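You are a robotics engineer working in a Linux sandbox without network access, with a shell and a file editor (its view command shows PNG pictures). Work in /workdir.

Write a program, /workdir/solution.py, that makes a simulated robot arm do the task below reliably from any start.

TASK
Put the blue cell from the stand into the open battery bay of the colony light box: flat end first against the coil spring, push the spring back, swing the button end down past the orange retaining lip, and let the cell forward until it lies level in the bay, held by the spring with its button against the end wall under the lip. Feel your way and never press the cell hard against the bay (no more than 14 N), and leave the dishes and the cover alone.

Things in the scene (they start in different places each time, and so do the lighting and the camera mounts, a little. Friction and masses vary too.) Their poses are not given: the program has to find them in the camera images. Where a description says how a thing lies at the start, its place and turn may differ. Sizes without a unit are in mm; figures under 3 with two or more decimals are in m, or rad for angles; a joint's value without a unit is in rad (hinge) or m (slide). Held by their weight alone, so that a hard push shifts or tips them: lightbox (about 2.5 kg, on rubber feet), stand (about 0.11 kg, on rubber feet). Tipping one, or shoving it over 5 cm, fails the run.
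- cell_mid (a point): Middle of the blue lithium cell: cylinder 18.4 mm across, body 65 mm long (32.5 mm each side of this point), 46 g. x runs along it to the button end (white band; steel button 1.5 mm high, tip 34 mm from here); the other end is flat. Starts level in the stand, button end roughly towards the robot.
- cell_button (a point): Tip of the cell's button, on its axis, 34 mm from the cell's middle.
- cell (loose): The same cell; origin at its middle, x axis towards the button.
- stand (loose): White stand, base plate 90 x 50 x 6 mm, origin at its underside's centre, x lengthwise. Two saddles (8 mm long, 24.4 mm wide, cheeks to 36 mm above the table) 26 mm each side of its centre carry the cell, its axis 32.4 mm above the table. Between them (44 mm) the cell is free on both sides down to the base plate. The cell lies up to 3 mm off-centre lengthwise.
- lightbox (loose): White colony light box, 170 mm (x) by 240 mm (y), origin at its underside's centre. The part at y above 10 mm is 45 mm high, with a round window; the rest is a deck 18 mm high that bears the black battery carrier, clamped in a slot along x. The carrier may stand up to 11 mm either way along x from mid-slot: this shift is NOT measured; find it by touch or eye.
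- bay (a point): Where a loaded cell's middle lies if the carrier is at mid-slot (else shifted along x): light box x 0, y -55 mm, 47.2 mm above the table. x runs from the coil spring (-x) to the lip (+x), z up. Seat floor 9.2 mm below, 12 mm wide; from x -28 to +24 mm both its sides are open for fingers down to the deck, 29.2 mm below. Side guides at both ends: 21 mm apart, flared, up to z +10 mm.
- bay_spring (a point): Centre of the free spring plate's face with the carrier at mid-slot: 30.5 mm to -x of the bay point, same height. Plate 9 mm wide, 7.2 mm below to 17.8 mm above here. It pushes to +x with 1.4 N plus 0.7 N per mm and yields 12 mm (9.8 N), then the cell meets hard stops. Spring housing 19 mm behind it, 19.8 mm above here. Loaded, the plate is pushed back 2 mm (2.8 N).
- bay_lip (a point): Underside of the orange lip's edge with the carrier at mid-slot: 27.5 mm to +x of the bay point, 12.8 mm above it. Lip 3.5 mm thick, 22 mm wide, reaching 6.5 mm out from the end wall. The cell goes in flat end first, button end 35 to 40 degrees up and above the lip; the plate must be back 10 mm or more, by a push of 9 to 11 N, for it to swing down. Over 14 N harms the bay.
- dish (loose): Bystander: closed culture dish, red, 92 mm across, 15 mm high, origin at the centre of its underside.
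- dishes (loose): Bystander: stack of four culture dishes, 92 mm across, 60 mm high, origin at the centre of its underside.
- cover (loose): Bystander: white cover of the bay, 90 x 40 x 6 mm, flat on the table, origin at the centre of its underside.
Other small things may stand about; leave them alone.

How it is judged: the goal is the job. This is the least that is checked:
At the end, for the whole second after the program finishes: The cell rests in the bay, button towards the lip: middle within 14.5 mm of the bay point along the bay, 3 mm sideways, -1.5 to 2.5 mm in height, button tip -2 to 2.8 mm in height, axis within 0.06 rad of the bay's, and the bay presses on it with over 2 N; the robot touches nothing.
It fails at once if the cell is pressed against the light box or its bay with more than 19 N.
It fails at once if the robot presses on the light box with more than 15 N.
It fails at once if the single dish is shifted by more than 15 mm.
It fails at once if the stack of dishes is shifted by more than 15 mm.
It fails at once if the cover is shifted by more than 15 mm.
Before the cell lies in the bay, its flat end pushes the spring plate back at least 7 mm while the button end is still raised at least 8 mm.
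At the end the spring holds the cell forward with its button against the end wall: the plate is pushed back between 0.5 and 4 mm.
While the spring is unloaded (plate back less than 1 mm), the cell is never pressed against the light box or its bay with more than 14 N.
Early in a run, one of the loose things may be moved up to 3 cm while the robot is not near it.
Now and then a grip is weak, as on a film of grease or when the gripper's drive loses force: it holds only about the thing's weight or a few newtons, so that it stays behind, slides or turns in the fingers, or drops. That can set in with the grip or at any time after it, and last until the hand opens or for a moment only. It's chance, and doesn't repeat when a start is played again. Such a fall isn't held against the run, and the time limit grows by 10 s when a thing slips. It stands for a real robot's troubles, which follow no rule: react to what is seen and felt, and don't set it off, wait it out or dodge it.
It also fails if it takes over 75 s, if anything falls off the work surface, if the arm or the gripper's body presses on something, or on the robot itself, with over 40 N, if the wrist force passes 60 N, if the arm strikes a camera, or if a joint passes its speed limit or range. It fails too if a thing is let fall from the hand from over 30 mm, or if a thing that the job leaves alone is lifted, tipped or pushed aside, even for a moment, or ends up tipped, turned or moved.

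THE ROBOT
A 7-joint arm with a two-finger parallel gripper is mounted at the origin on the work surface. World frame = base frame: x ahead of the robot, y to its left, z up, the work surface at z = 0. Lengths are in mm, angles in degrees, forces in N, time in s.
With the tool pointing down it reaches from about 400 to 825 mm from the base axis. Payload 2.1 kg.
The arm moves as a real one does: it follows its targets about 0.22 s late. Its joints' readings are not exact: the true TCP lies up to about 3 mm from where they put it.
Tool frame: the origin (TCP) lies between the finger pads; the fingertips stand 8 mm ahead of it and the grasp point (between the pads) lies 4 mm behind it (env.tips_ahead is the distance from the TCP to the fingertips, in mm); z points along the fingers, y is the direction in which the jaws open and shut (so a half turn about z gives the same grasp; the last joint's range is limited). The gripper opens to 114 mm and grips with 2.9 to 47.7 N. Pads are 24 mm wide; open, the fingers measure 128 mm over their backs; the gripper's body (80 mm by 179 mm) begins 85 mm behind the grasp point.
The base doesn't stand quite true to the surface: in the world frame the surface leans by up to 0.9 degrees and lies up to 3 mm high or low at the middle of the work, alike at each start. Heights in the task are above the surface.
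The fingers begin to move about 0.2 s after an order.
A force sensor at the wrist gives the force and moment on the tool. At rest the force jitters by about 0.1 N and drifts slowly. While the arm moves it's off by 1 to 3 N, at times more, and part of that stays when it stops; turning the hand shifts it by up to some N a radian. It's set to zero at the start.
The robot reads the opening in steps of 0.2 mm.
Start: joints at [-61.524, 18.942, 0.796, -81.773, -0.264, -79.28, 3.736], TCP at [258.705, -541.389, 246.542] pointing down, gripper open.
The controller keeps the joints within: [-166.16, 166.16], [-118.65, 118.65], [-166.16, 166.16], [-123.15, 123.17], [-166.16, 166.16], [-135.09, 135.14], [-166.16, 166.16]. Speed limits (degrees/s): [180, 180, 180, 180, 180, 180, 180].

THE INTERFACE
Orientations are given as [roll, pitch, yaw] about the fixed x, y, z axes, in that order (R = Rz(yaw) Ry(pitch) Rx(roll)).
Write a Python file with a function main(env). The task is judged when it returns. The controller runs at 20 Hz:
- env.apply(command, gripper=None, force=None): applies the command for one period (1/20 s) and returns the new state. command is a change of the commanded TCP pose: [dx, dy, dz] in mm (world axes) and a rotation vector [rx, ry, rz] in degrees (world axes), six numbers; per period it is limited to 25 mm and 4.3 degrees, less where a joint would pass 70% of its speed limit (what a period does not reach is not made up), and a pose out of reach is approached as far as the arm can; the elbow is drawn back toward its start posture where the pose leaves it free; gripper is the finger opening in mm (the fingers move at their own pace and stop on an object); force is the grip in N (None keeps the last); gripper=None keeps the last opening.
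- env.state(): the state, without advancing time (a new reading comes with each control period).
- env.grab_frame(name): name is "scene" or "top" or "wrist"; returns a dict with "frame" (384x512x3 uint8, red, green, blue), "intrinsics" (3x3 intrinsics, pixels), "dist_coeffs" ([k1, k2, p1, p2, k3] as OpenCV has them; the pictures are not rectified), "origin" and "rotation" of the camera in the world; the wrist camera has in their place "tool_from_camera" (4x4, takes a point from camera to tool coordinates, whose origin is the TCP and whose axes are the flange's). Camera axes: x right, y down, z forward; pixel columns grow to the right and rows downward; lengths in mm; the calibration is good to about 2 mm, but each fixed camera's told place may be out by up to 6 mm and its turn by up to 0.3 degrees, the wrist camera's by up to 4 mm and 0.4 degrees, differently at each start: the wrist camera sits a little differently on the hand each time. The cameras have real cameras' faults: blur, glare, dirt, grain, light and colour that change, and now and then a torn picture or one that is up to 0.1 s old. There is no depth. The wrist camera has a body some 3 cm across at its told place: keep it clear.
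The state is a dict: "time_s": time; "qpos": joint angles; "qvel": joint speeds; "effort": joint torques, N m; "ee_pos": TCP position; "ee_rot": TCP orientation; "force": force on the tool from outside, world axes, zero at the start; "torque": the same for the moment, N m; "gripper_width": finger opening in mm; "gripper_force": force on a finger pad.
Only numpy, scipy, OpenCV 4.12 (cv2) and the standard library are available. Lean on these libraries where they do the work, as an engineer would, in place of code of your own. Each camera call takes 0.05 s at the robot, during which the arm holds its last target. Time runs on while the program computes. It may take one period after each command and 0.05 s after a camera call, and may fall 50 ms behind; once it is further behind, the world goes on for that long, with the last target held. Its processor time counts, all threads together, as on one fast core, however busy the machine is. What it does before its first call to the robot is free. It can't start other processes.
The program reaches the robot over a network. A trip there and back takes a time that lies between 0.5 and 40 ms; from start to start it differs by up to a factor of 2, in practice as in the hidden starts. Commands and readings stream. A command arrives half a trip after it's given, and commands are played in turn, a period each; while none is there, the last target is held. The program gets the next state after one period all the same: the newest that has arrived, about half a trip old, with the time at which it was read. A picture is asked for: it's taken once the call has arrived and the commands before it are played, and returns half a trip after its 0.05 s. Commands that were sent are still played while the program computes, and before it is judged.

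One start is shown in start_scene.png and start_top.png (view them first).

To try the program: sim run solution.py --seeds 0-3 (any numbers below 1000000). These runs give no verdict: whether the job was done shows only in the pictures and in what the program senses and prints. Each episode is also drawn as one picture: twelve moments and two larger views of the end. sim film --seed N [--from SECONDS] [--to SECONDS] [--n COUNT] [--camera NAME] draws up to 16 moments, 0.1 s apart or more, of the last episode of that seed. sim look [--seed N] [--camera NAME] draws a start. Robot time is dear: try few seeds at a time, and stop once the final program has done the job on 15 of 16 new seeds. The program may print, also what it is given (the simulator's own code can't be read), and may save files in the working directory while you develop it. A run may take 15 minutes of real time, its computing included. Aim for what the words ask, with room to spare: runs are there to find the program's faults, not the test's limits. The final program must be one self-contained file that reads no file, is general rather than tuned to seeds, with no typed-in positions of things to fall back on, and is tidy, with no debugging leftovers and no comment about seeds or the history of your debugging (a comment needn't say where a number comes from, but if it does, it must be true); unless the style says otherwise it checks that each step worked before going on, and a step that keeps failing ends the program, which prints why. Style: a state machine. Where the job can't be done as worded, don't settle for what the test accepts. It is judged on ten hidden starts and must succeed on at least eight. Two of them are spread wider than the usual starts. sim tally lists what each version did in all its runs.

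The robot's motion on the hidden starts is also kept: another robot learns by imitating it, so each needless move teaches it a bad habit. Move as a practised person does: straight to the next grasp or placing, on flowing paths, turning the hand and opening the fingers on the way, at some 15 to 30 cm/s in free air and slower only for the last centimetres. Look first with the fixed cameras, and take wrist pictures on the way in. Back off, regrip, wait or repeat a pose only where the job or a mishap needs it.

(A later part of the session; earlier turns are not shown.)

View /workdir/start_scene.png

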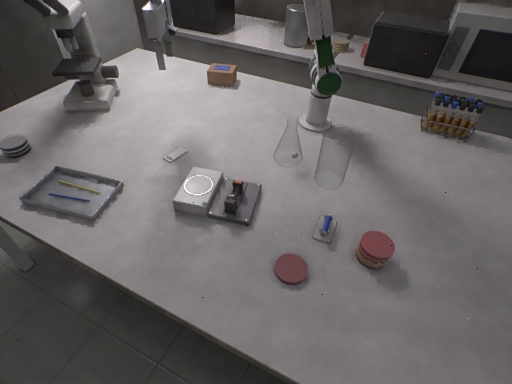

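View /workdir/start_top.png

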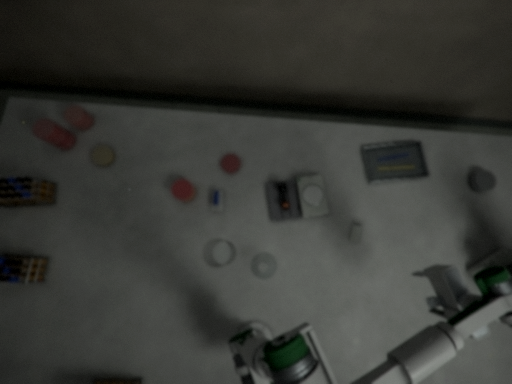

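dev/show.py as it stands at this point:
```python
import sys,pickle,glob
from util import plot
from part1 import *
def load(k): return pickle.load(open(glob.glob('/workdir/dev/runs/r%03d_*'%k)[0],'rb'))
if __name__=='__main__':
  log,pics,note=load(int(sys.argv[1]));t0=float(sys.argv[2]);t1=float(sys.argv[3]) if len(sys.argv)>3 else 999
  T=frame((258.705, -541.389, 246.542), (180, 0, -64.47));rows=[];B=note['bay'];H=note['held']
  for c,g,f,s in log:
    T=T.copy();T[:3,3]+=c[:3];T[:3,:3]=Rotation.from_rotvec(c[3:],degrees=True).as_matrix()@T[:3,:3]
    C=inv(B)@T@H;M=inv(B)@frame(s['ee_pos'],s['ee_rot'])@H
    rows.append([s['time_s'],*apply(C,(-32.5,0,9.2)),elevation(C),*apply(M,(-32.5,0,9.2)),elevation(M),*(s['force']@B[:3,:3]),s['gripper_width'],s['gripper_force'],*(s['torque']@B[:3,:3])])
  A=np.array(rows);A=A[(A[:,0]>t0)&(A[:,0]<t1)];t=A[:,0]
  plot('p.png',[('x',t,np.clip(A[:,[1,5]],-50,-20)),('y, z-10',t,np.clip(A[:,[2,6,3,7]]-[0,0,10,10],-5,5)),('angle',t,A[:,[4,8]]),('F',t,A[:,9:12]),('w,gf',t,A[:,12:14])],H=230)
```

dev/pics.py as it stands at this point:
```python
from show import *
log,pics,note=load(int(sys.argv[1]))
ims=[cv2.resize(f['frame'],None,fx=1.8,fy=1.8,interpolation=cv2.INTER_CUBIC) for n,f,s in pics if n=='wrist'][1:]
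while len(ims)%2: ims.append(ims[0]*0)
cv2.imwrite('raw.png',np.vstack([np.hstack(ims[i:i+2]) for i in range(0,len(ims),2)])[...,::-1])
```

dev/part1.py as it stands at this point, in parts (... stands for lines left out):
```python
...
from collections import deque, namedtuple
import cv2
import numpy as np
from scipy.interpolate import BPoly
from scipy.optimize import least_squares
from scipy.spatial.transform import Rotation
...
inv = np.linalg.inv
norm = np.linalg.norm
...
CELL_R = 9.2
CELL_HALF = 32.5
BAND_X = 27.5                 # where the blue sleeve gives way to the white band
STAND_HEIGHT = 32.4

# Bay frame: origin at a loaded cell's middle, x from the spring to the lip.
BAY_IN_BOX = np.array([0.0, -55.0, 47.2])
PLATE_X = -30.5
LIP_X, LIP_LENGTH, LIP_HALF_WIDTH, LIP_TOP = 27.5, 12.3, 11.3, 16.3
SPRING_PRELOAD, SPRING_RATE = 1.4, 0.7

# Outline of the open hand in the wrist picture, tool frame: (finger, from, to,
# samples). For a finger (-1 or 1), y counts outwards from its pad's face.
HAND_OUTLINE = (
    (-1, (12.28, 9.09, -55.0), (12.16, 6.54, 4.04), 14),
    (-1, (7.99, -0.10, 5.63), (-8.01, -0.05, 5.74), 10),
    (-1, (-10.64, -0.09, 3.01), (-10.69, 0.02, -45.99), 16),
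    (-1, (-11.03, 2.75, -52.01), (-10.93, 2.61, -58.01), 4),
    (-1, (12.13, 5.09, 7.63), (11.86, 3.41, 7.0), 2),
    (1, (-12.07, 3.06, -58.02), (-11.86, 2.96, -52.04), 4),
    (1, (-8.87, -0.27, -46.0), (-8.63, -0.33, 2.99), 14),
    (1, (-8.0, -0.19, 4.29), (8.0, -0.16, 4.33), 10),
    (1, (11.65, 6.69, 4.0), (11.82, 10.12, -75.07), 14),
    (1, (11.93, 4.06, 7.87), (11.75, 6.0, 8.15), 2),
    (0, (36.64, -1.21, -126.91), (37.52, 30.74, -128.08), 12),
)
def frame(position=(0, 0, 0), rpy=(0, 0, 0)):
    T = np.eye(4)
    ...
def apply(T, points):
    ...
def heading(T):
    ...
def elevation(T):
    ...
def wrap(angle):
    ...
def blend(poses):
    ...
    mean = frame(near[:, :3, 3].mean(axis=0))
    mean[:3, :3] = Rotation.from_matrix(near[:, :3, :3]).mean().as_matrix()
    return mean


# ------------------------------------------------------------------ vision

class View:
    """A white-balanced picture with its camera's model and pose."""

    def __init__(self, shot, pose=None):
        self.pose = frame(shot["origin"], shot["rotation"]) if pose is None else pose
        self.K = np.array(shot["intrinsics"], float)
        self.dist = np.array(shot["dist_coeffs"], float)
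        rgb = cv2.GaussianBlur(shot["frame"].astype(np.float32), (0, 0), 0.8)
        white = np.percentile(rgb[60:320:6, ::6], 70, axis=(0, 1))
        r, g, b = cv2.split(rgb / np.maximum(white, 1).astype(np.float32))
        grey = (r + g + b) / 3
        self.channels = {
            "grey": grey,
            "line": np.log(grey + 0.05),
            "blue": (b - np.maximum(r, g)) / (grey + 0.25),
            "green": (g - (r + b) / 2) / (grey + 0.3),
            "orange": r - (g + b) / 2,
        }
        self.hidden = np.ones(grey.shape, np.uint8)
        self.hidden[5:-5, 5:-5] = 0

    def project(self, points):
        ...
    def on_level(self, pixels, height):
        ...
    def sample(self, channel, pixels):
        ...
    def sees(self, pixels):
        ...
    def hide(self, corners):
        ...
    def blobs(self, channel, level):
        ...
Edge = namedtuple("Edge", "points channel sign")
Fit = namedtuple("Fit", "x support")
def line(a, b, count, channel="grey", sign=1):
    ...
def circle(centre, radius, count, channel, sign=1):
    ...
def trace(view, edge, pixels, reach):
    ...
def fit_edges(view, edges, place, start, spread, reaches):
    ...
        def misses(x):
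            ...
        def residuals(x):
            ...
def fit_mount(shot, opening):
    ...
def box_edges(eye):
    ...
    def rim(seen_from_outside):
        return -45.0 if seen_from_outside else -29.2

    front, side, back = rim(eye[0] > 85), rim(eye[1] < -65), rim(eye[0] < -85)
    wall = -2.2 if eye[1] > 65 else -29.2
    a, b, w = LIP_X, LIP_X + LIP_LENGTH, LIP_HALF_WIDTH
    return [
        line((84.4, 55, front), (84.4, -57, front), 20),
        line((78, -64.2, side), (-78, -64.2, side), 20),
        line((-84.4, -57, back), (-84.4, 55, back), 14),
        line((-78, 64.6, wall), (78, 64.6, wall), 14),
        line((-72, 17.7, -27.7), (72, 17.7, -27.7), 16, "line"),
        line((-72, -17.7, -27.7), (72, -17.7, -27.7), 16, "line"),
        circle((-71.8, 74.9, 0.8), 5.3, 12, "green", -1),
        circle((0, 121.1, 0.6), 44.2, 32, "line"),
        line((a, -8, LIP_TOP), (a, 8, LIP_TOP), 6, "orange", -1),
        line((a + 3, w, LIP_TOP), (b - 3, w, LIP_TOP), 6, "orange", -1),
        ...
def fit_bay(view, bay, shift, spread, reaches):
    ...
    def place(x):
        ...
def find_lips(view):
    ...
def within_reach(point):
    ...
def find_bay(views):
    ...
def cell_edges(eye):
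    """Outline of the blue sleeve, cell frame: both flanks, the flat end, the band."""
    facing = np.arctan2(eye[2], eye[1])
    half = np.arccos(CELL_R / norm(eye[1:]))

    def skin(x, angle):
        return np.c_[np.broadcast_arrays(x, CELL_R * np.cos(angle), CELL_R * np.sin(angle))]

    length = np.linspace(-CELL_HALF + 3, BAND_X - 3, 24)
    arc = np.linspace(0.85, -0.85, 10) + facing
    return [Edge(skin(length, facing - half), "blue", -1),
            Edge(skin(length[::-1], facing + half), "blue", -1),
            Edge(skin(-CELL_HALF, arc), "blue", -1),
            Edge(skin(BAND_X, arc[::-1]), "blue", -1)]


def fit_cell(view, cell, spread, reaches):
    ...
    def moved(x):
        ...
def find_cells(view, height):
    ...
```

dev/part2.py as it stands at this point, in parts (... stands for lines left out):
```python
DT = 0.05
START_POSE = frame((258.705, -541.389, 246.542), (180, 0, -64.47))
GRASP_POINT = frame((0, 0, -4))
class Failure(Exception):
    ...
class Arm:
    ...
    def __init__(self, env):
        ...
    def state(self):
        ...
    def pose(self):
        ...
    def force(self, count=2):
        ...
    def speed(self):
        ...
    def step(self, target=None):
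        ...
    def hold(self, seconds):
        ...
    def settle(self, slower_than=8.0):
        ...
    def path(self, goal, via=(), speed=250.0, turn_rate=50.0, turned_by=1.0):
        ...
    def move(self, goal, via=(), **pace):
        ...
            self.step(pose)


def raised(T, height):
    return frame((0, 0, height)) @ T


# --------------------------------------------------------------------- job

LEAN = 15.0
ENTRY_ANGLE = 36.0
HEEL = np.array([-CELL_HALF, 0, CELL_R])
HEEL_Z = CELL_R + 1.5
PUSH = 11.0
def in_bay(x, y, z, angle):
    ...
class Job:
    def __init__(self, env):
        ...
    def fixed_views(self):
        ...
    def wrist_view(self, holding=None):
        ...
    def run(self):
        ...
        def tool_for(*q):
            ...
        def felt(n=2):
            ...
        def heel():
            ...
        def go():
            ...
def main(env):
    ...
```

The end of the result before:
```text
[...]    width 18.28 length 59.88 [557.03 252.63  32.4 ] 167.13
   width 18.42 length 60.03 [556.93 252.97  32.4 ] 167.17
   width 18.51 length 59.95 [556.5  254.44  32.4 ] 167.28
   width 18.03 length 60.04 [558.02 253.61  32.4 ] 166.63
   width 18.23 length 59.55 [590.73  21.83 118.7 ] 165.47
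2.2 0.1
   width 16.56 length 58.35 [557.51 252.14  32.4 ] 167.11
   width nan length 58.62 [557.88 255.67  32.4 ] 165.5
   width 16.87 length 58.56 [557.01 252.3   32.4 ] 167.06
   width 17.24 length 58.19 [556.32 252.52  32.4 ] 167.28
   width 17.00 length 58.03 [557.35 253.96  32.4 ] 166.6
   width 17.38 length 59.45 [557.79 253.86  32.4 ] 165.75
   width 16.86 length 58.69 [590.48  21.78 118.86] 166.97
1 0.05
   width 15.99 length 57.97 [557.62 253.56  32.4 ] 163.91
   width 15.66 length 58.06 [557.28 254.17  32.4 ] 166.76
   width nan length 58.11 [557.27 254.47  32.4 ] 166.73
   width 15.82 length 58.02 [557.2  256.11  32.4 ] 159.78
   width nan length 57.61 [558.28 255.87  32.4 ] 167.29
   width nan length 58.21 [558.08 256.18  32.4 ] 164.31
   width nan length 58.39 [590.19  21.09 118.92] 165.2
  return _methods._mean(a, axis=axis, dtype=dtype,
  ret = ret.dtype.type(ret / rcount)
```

```bash
cd /workdir/dev; python3 - <<'E'
s=open('part1.py').read()
a=s.index('        rgb = cv2.GaussianBlur');b=s.index('        self.hidden = np.ones')
s=s[:a]+'''        r, g, b = balanced(shot["frame"].astype(np.float32))
        grey = (r + g + b) / 3
        self.channels = {
            "grey": grey,
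            "line": np.log(grey + 0.05),
            "blue": (b - np.maximum(r, g)) / (grey + 0.25),
            "green": (g - (r + b) / 2) / (grey + 0.3),
            "orange": r - (g + b) / 2,
        }
        # Blur mixes light, so coloured edges keep their place only in linear light.
        r, g, b = balanced(cv2.LUT(shot["frame"], LINEAR_LIGHT))
        self.channels["sleeve"] = 3 * (b - (r + g) / 2)
        self.channels["lip"] = r - (g + b) / 2
'''+s[b:]
s=s.replace('''class View:
''','''LINEAR_LIGHT = (np.linspace(0, 1, 256) ** 2.2).astype(np.float32)


def balanced(rgb):
    """The colour planes, smoothed and scaled so that the table comes out at about 1."""
    rgb = cv2.GaussianBlur(rgb, (0, 0), 0.8)
    white = np.percentile(rgb[60:320:6, ::6], 70, axis=(0, 1))
    return [plane / max(float(level), 1e-4) for plane, level in zip(cv2.split(rgb), white)]


class View:
''')
s=s.replace('"orange", -1)','"lip", -1)').replace('"blue", -1)','"sleeve", -1)')
s=s.replace('27.5, 12.3, 11.3, 16.3','27.5, 11.5, 10.8, 16.3')
open('part1.py','w').write(s)
s=open('part2.py').read()
s=s[:s.index('# --------------------------------------------------------------------- job')]
s+='''# --------------------------------------------------------------- insertion

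HEEL = np.array([-CELL_HALF, 0, CELL_R])   # top of the flat end's rim, which pushes the plate
HEEL_Z = CELL_R + 1.5         # the heel's height for the swing, just above its seated height
ENTRY_ANGLE = 37.0
FULL_PUSH = 11.8              # how far the plate is held back during the swing
FORCE_LIMIT = 12.5
X, Y, Z, ANGLE, YAW = range(5)


def in_bay(x, y, z, angle, yaw=0.0):
    """Pose of the cell, bay frame, with its heel at a point and its button end raised."""
    return frame((x, y, z), (0, -angle, yaw)) @ frame(-HEEL)


def bay_coordinates(cell):
    """The inverse of in_bay."""
    return np.r_[apply(cell, HEEL), elevation(cell), heading(cell)]


class Guide:
    """Steers the held cell in the bay by the arm's readings and by feel.

    The arm gives way by about a millimetre per newton, so the command carries
    a trim that integrates the error of the measured pose. Along the bay the
    command is driven directly, by how far the spring is pushed back.
    """

    def __init__(self, arm, bay, held, unloaded):
        self.arm, self.bay, self.held, self.unloaded = arm, bay, held, unloaded
        self.wish = bay_coordinates(inv(bay) @ arm.target @ held)
        self.trim = np.zeros(5)
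        self.wished = deque([self.wish.copy()], maxlen=5)
        self.plate = PLATE_X

    @property
    def measured(self):
        return bay_coordinates(inv(self.bay) @ self.arm.pose @ self.held)

    def felt(self, count=2):
        """Force on the cell, bay frame; the sensor's zero depends on the hand's tilt."""
        return (self.arm.force(count) - self.unloaded(self.arm.pose)) @ self.bay[:3, :3]

    def travel(self):
        """How far the plate is back, going by the arm's position."""
        return self.plate - self.measured[X]

    def squeeze(self, count=2):
        """How far the plate is back, going by the force; the end stop is three times as stiff."""
        back = (self.felt(count)[X] - SPRING_PRELOAD) / SPRING_RATE
        return min(back, 12 + (back - 12) / 3)

    def tick(self, speed_x=0.0):
        """One period: move along the bay at a speed, give way to the guides and the seat."""
        force = self.felt()
        self.wish[X] += speed_x * DT
        self.wish[Y] += 1.0 * DT * (force[Y] - np.clip(force[Y], -1.5, 1.5))
        self.wish[Z] += 2.0 * DT * (force[Z] - np.clip(force[Z], -4.5, 4.5))
        error = self.wished[0] - self.measured
        error[X] = 0
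        self.trim = np.clip(self.trim + DT * np.array([0, 1.5, 2.0, 1.0, 1.0]) * error, -6, 6)
        self.wished.append(self.wish.copy())
        self.arm.step(self.bay @ in_bay(*(self.wish + self.trim)) @ inv(self.held))


# --------------------------------------------------------------------- job

LEAN = 15.0                   # the hand leans towards the button, which halves its tilt in the bay
GRIP_FORCE = 40.0
HOVER = 50.0


def hand_on_cell(lean=LEAN, depth=-4.0):
    """Pose of the tool in the cell's frame; the cell's axis lies depth ahead of the TCP."""
    return frame((1.5, 0, 0), (180, -lean, 180)) @ frame((0, 0, -depth))


class Job:
    def __init__(self, env):
        self.env = env
        self.arm = Arm(env)
        self.zeros = {}

    def fixed_views(self):
        return [View(self.env.grab_frame(name)) for name in ("scene", "top")]

    def wrist_view(self):
        shot = self.env.grab_frame("wrist")
        self.arm.recent.append(self.env.state())
        tool = self.arm.pose
        view = View(shot, tool @ self.mount)
        half = self.arm.state["gripper_width"] / 2
        for side in (-1, 1):
            view.hide(apply(tool, [(x, side * (half + y), z) for x in (-12, 12)
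                                   for y, z in ((0, 6), (6.5, 8), (0, -90), (11, -90))]))
        view.hidden[315:] = 1
        return view

    def unloaded(self, pose):
        return self.zeros["raised"]

    def run(self):
        arm = self.arm
        self.mount = fit_mount(self.env.grab_frame("wrist"), arm.state["gripper_width"])
        views = self.fixed_views()
        cell = blend([c[0] for c in (find_cells(v, STAND_HEIGHT) for v in views) if c])
        hand = hand_on_cell()
        hover = raised(cell @ hand, 50)
        a, b = arm.target[:3, 3], hover[:3, 3]
        mid = (a + b) / 2
        mid[:2] *= max(1, 600 / norm(mid[:2]))
        mid[2] = a[2]
        arm.opening = 64
        arm.move(hover, [mid, b + (0, -20, 90)], speed=300)
        arm.settle()
        view = self.wrist_view()
        rough = cell
        cell = find_cells(view, STAND_HEIGHT)[0]
        cell, support = fit_cell(view, cell, [4, 4, 3, 0.5, 4], (6, 3, 2))
        print("cell", rough[:3, 3], cell[:3, 3], heading(cell), elevation(cell), support)
        print("F0", arm.force(4))
        goal = cell @ hand
        arm.opening = 34
        arm.move(goal, [raised(goal, 25)[:3, 3]], speed=100)
        arm.hold(0.1)
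        arm.opening, arm.grip = 10, 40
        arm.hold(0.05)
        self.bay, self.shift = find_bay(self.fixed_views())
        arm.hold(0.25)
        print("grip", arm.state["gripper_width"], arm.state["gripper_force"], arm.force())
        held = inv(arm.pose) @ cell
        print("in hand", held[:3, 3])
        held = frame((held[0, 3], 0, held[2, 3])) @ inv(frame(rpy=(180, -LEAN, 180)))

        def tool_for(*q):
            return self.bay @ in_bay(*q) @ inv(held)

        hover = tool_for(PLATE_X + 8, -35, 55, ENTRY_ANGLE)
        a, b = arm.target[:3, 3], hover[:3, 3]
        arm.move(hover, [a + (0, 0, 70), a + (0, 0, 100), b + 0.3 * (a - b) + (0, 0, 50)], speed=250)
        arm.settle()
        view = self.wrist_view()
        self.zeros["raised"] = arm.force(4)
        print("F1", arm.force(4))
        seen, support = fit_cell(view, arm.pose @ held, [3, 1, 3, 4, 0.5], (6, 3, 2))
        print("in hand loose", (inv(arm.pose) @ seen)[:3, 3], elevation(seen) - elevation(arm.pose @ held), support)
        seen, support = fit_cell(view, arm.pose @ held, [2, 0.5, 1.5, 0.5, 0.3], (6, 3, 2))
        print("in hand", (inv(arm.pose) @ seen)[:3, 3], elevation(seen) - elevation(arm.pose @ held), support)
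        held = inv(arm.pose) @ seen
        view.hide(apply(seen, [(x, y, z) for x in (-33, 34) for y in (-9.2, 9.2) for z in (-7, 7)]))
        lip = apply(self.bay, (LIP_X + LIP_LENGTH / 2, 0, LIP_TOP))
        spot = min(find_lips(view), key=lambda f: norm(f[0] - lip))[0]
        print("lip", spot - lip)
        self.bay, self.shift, support = fit_bay(view, frame(spot - lip) @ self.bay, self.shift,
                                                [5, 5, 3, 0.5, 0.5, 3, 8, 0.7], (12, 6, 3, 2))
        print("bay", self.bay[:3, 3], Rotation.from_matrix(self.bay[:3, :3]).as_euler("xyz", degrees=True), self.shift, support)
        self.env.note = dict(bay=self.bay, held=held, mount=self.mount)
        goal = tool_for(PLATE_X + 4, 0, HEEL_Z, ENTRY_ANGLE)
        arm.move(goal, [apply(self.bay @ frame(d) @ inv(self.bay), goal[:3, 3]) for d in ((4, 0, 40), (4, 0, 25))], speed=80)
        g = Guide(arm, self.bay, held, self.unloaded)
        g.wished[0] = g.measured
        for _ in range(3):
            g.tick(-6)
        print("F2", g.felt(3))
        touches = []
        for _ in range(120):
            if 2.5 < g.felt(1)[X] < 8:
                touches.append(g.measured[X] + g.squeeze(1))
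                g.plate = np.median(touches)
            g.tick(-np.clip(3.5 * (FULL_PUSH - g.squeeze()), -15, 15))
            if g.squeeze() > 10.8:
                break
        print("plate", g.plate, np.array(touches), g.measured, g.felt())
        for u in np.linspace(0, 1, 50):
            g.wish[ANGLE] = ENTRY_ANGLE * np.cos(np.pi / 2 * u) ** 2
            g.tick(-3 * (FULL_PUSH - (g.squeeze() + g.travel()) / 2))
            if norm(g.felt()) > 13.5:
                print("abort", g.measured, g.felt())
                return
        print("swung", g.measured, g.felt(), g.travel(), g.squeeze())
        for k in range(60):
            g.wish[Z] -= DT * 4 * np.clip((3.5 - g.felt()[Z]) / 3, 0, 1)
            g.tick(np.clip(4 * (g.travel() - 1.5), 0, 16) if k > 5 else 0)
            if g.travel() < 2.8 and g.felt()[Z] > 2.5:
                break
        print("floor", g.measured, g.felt(), g.travel(), g.squeeze())
        arm.opening = 32
        arm.hold(0.35)
        arm.move(raised(arm.target, 60), speed=150)
        arm.settle()
        view = self.wrist_view()
        print("F3", arm.force(4))
        seen, support = fit_cell(view, self.bay, [5, 2, 3, 5, 2], (8, 4, 2))
        print("final", bay_coordinates(inv(self.bay) @ seen), support)


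def main(env):
    Job(env).run()
'''
open('part2.py','w').write(s)
E
cat part1.py part2.py wrap.py > try.py; cd ..; sim run dev/try.py --seeds 2-3; cd dev; python3 show.py 1 8.5
```

View /workdir/dev/p.png

```text
seed 2: ran (12.89 s, 0.12 s of it while the program computed)
  peaks (forces smoothed over 0.04 s; joint_speed as a share of its limit): {'wrist_N': 13.92, 'joint_speed': 0.34}
  printed:
    cell [558.62 255.51  32.4 ] [556.52 254.49  32.69] 167.28238784064624 -0.04860357467026663 [1.   0.92 1.   1.  ]
    F0 [0.09 0.25 0.23]
    grip 16.532999999999998 39.999759793281555 [-0.34  0.08  0.4 ]
    in hand [ 2.87 -1.18 -4.24]
    F1 [-0.03  0.4  -0.91]
    in hand loose [ 2.92 -0.31 -2.75] -0.7654860070142107 [1. 1. 1. 1.]
    in hand [ 2.89 -0.28 -2.8 ] -0.07419742738548507 [1. 1. 1. 1.]
    lip [-1.32 -6.21  0.  ]
    bay [576.34 -22.06  45.04] [ -0.16   0.77 163.67] 2.500255095067172 [1.   1.   0.   0.64 0.5  0.88 0.83 0.57 1.   1.   0.   1.  ]
    F2 [-0.38  0.09  0.32]
    plate -31.31580797060948 [-30.85 -30.39 -31.29 -31.02 -30.9  -31.44 -30.99 -31.24 -31.34 -31.57 -31.88 -31.51 -31.56 -31.57] [-43.     0.27  10.87  37.5   -0.06] [9.17 0.03 2.6 ]
    abort [-43.95   0.24  10.33  36.96  -0.61] [12.05  0.22  6.81]
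    /workdir/dev/runs/r001_597.pkl
seed 3: ran (18.77 s, 0.11 s of it while the program computed)
  peaks (forces smoothed over 0.04 s; joint_speed as a share of its limit): {'wrist_N': 12.69, 'joint_speed': 0.36}
  printed:
    cell [536.38 166.56  32.4 ] [537.07 169.15  32.04] -166.50461362837086 0.028499621594065563 [1.   0.92 1.   1.  ]
    F0 [-0.43  0.04 -0.32]
    grip 16.366 39.99884068965912 [-0.18 -0.04  0.46]
    in hand [ 2.83 -0.27 -3.98]
    F1 [-0.5  -0.02 -0.71]
    in hand loose [ 2.01 -0.22 -2.74] -0.4816015348394913 [0.71 1.   1.   1.  ]
    in hand [ 2.02 -0.15 -2.88] -0.05736216681022199 [0.71 1.   1.   1.  ]
    lip [ 1.74 -0.97 -0.01]
    bay [ 565.99 -157.66   43.81] [  -0.13    0.66 -176.43] -9.699494256606599 [1.   1.   0.93 1.   0.5  0.69 1.   0.96 1.   1.   0.   1.  ]
    F2 [-0.17  0.23  0.16]
    plate -30.47385288901534 [-29.74 -29.85 -30.18 -29.29 -29.91 -30.34 -30.52 -30.44 -30.79 -30.65 -30.54 -30.95 -30.81 -30.47 -31.19] [-42.2    0.45  10.89  37.5   -0.06] [ 9.11 -2.07  1.36]
    swung [-41.89   0.19  11.2    0.67   0.07] [ 9.87 -1.62  3.68] 11.414597879110907 12.03215593580832
    floor [-32.99  -1.86  11.13  -1.05   0.02] [2.11 4.5  2.61] 2.5207555807113025 1.0089140124099654
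    F3 [-0.37  0.09 -0.36]
    final [-31.34  -1.22   9.63   0.39  -0.06] [0.   1.   0.5  0.88]
    /workdir/dev/runs/r002_146.pkl
seed 2 drawn, picture: /workdir/pics/film_28_2.png
seed 3 drawn, picture: /workdir/pics/film_28_3.png
2 run
```

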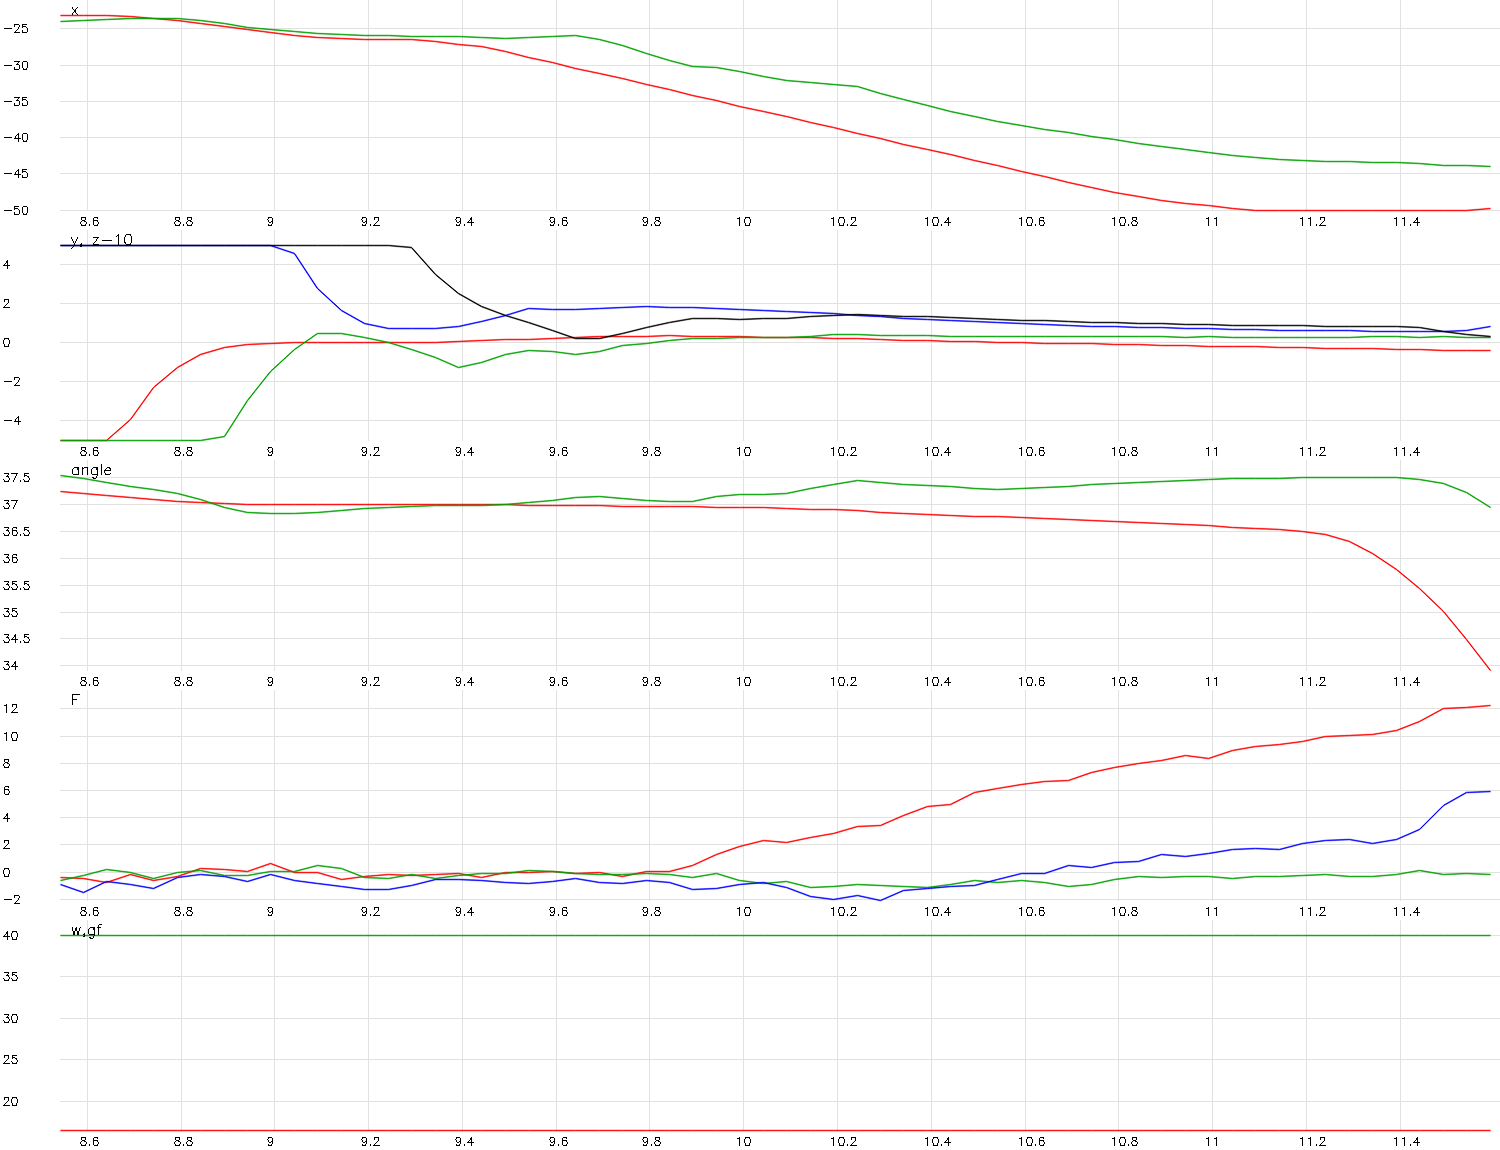

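```bash
cd /workdir/dev; sed -i 's/,-50,-20/,-54,-20/' show.py; python3 show.py 2 8.5; python3 pics.py 2
```

View /workdir/dev/p.png

View /workdir/dev/raw.png

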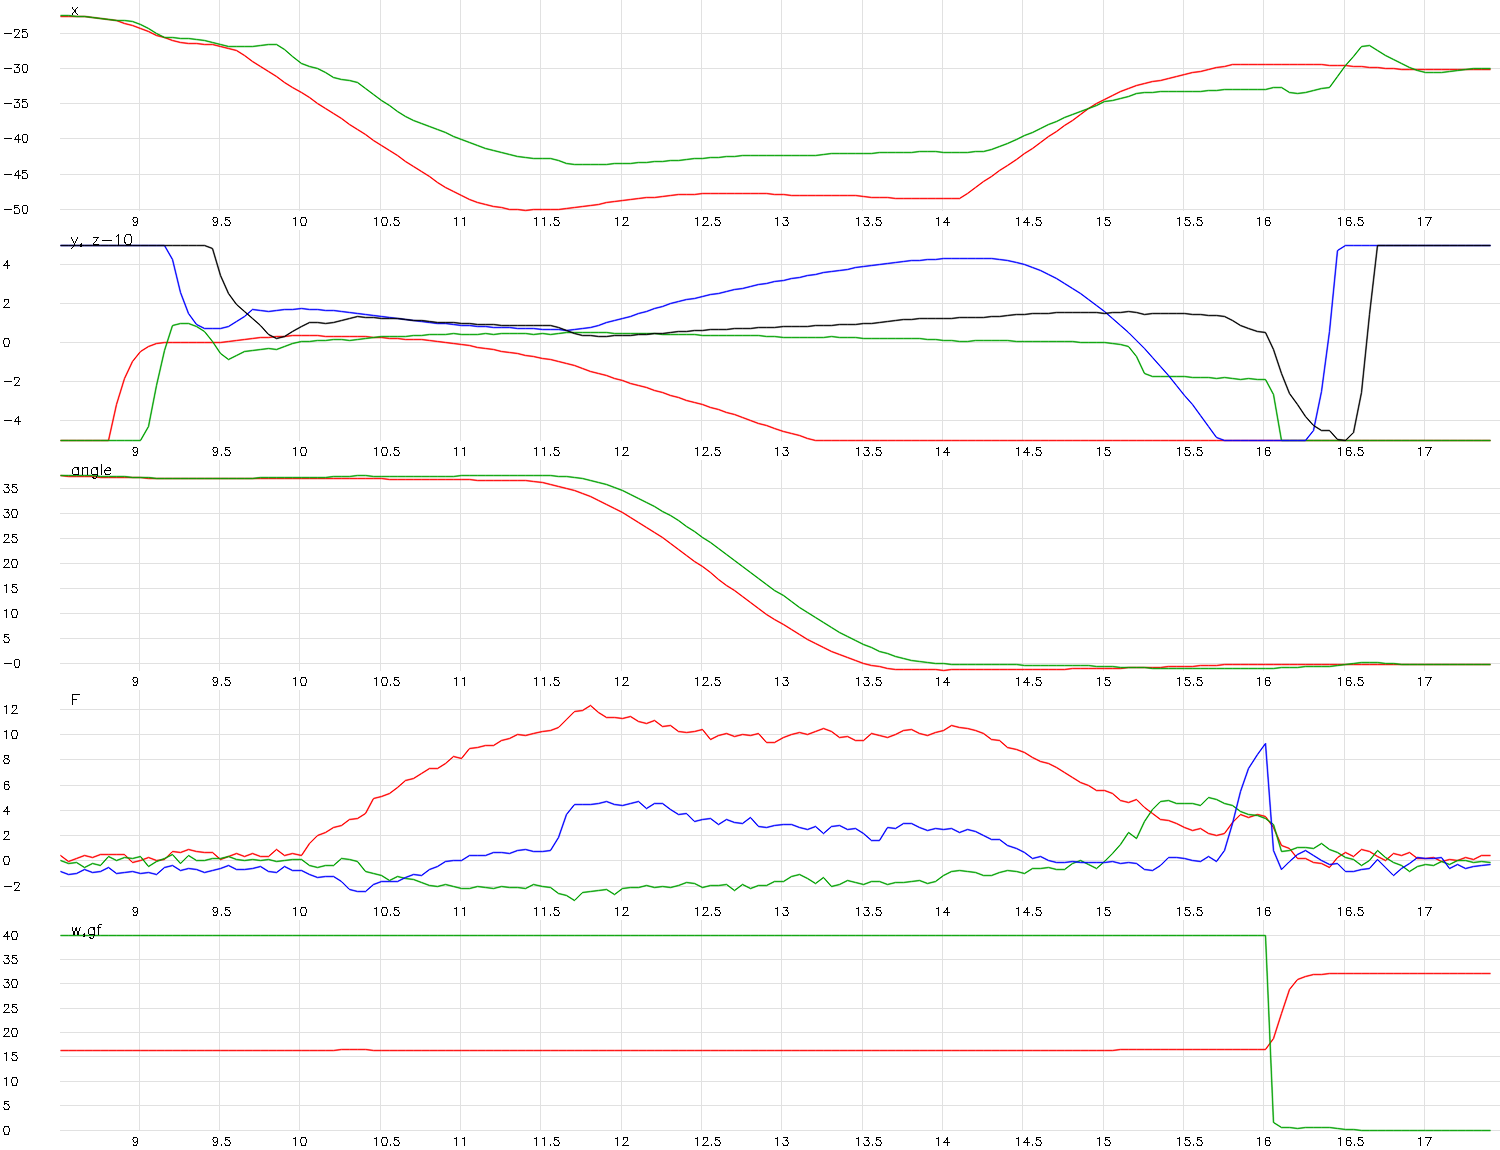

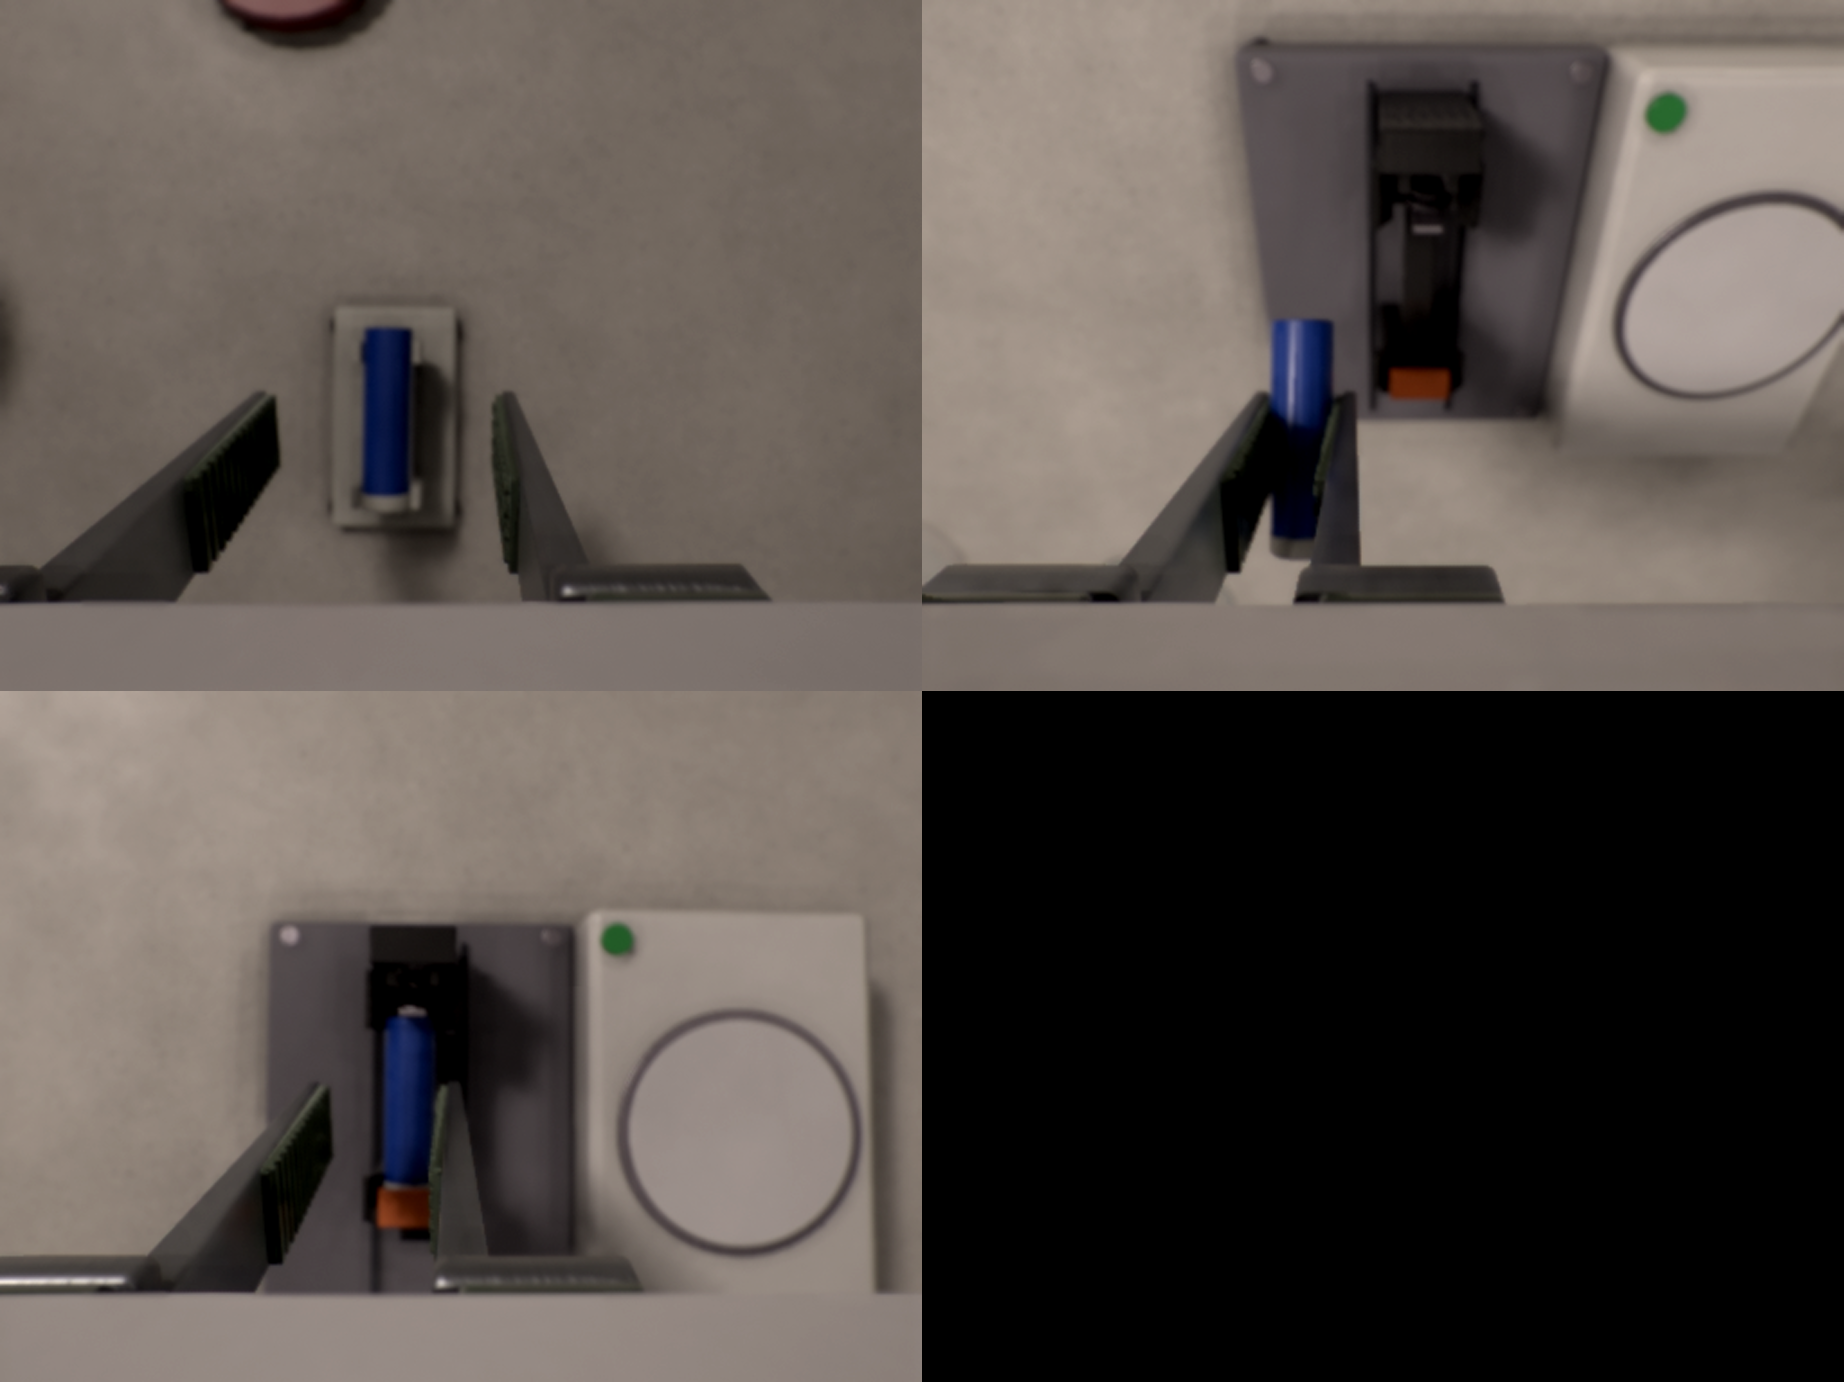

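```bash
cd /workdir/dev; cat > j.py <<'E'
from show import *
log,pics,note=load(int(sys.argv[1]))
S=[l[3] for l in log if l[3]['time_s']>9.5 and l[3]['time_s']<17.2];t=[s['time_s'] for s in S]
q=np.array([s['qpos'] for s in S]);e=np.array([s['effort'] for s in S]);T=np.array([s['torque'] for s in S])
plot('p.png',[('q1 q3 q5 q7',t,(q-q[10])[:,[0,2,4,6]]),('q2 q4 q6',t,np.clip((q-q[10])[:,[1,3,5]],-4,4)),('e1 e3 e5',t,(e-e[10])[:,[0,2,4]]),('e2 e4 e6',t,(e-e[10])[:,[1,3,5]]),('T',t,T@note['bay'][:3,:3])],H=230);print(q[10])
E
python3 j.py 2
```

View /workdir/dev/p.png

```text
[-10.04006235  38.67990308   0.82651577 -79.37382672  -5.07218637
 -83.00498317 -11.39312449]
```

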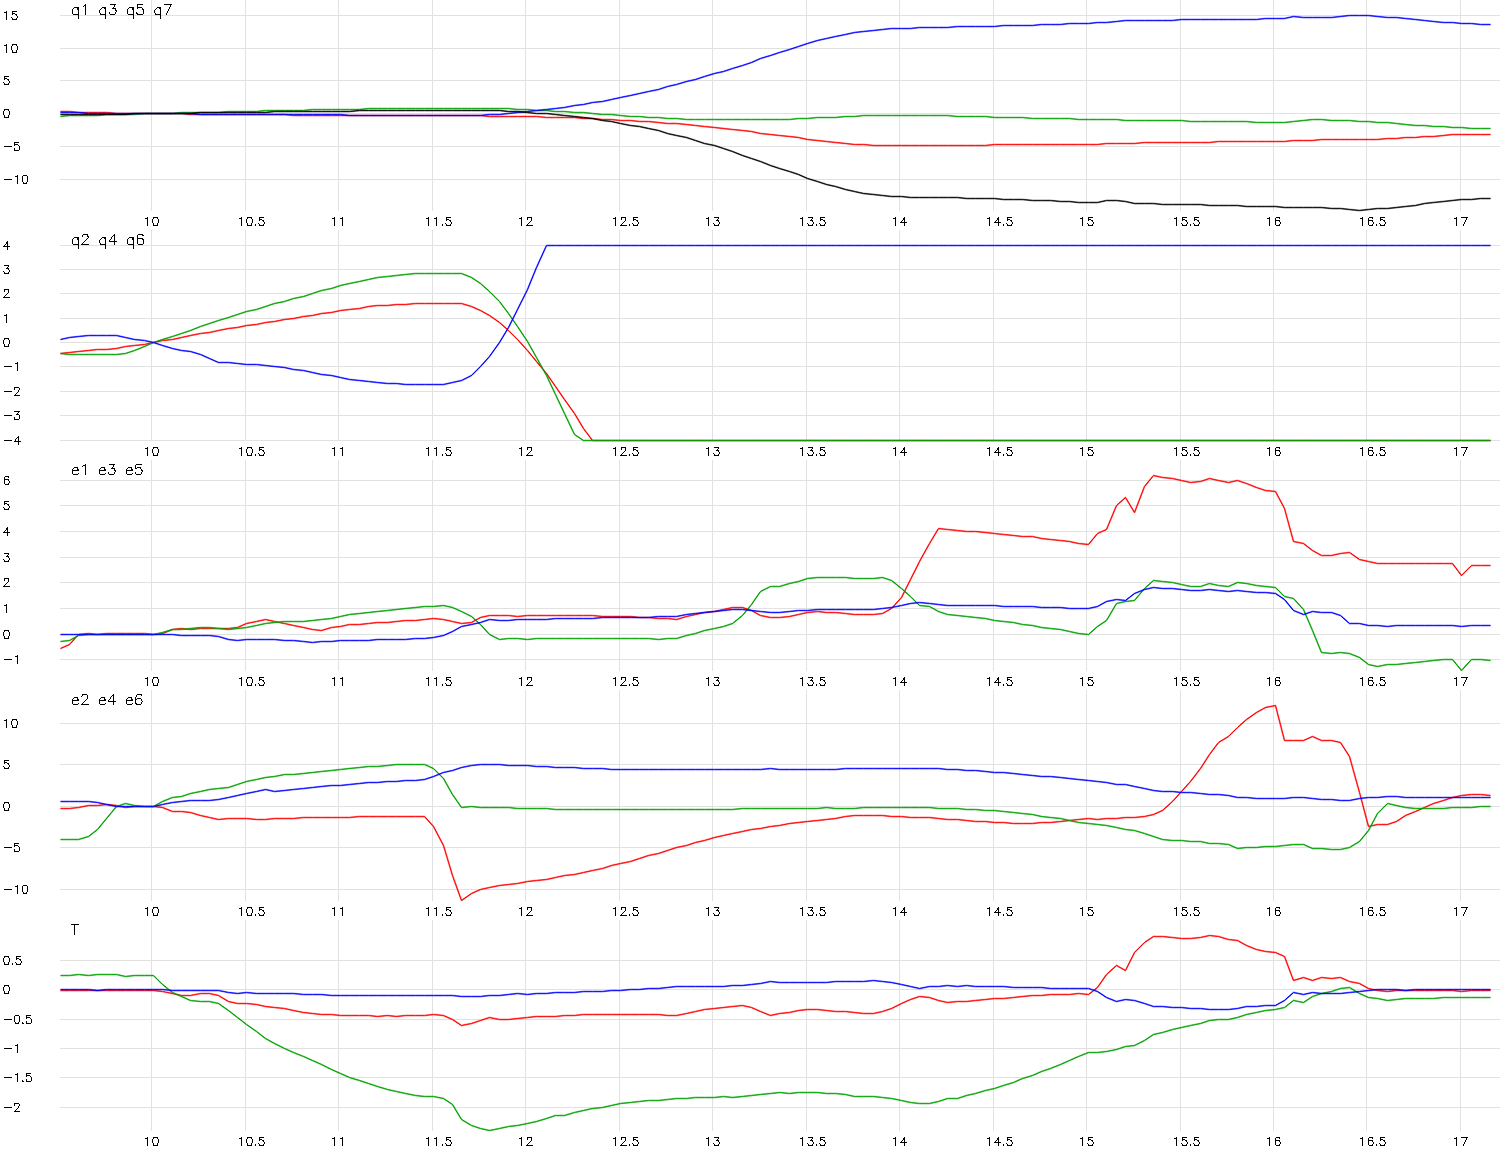

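```bash
cd /workdir/dev; cat > bay2.py <<'E'
from show import *
np.set_printoptions(suppress=True,precision=2,linewidth=170)
ims=[]
for k in map(int,sys.argv[1:]):
    log,pics,note=load(k);W=[(f,s) for n,f,s in pics if n=='wrist'];f,s=W[2]
    T=frame(s['ee_pos'],s['ee_rot']);v=View(f,T@note['mount']);v.hidden[315:]=1
    v.hide(apply(T,[(x,y,z) for x in(-35,35) for y in(-14,14) for z in (-40,12)]))
    b,sh,sup=fit_bay(v,note['bay'],0,[5,5,3,.5,.5,3,8,.7],(20,12,6,3,2))
    E=box_edges(apply(inv(b),v.pose[:3,3])+(sh,0,0));o=[];im=cv2.resize((255*(f['frame']/255)**.6).astype(np.uint8),None,fx=3,fy=3,interpolation=cv2.INTER_CUBIC)
    for i,e in enumerate(E):
        uv=v.project(apply(b,e.points-((sh,0,0) if i<len(E)-4 else 0)));h,n,ok=trace(v,e,uv,5);d=((h-uv)*n).sum(1);o.append(np.median(d[ok]) if ok.any() else 9)
        for p in uv: cv2.circle(im,tuple(((p+.5)*3).astype(int)),1,(255,0,0),-1)
        for p in h[ok]: cv2.circle(im,tuple(((p+.5)*3).astype(int)),1,(0,255,0),-1)
    print(k,b[:3,3],Rotation.from_matrix(b[:3,:3]).as_euler('xyz',degrees=True),round(sh,1),np.array(o));ims.append(im[:800,520:1500])
cv2.imwrite('p.png',np.hstack(ims[:2])[...,::-1])
E
python3 bay2.py 1 2
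```

View /workdir/dev/p.png

```text
1 [576.5  -22.01  45.25] [ -0.14   0.99 163.8 ] 2.2 [-0.03  0.16  2.82  0.05  0.65  0.65  0.26  0.22 -0.02  0.1   2.02  0.11]
2 [ 565.98 -157.65   43.83] [  -0.15    0.72 -176.43] -9.7 [-0.13  0.33 -0.19  0.25  0.39  0.29 -0.    0.19 -0.04 -0.13  2.94 -0.18]
```

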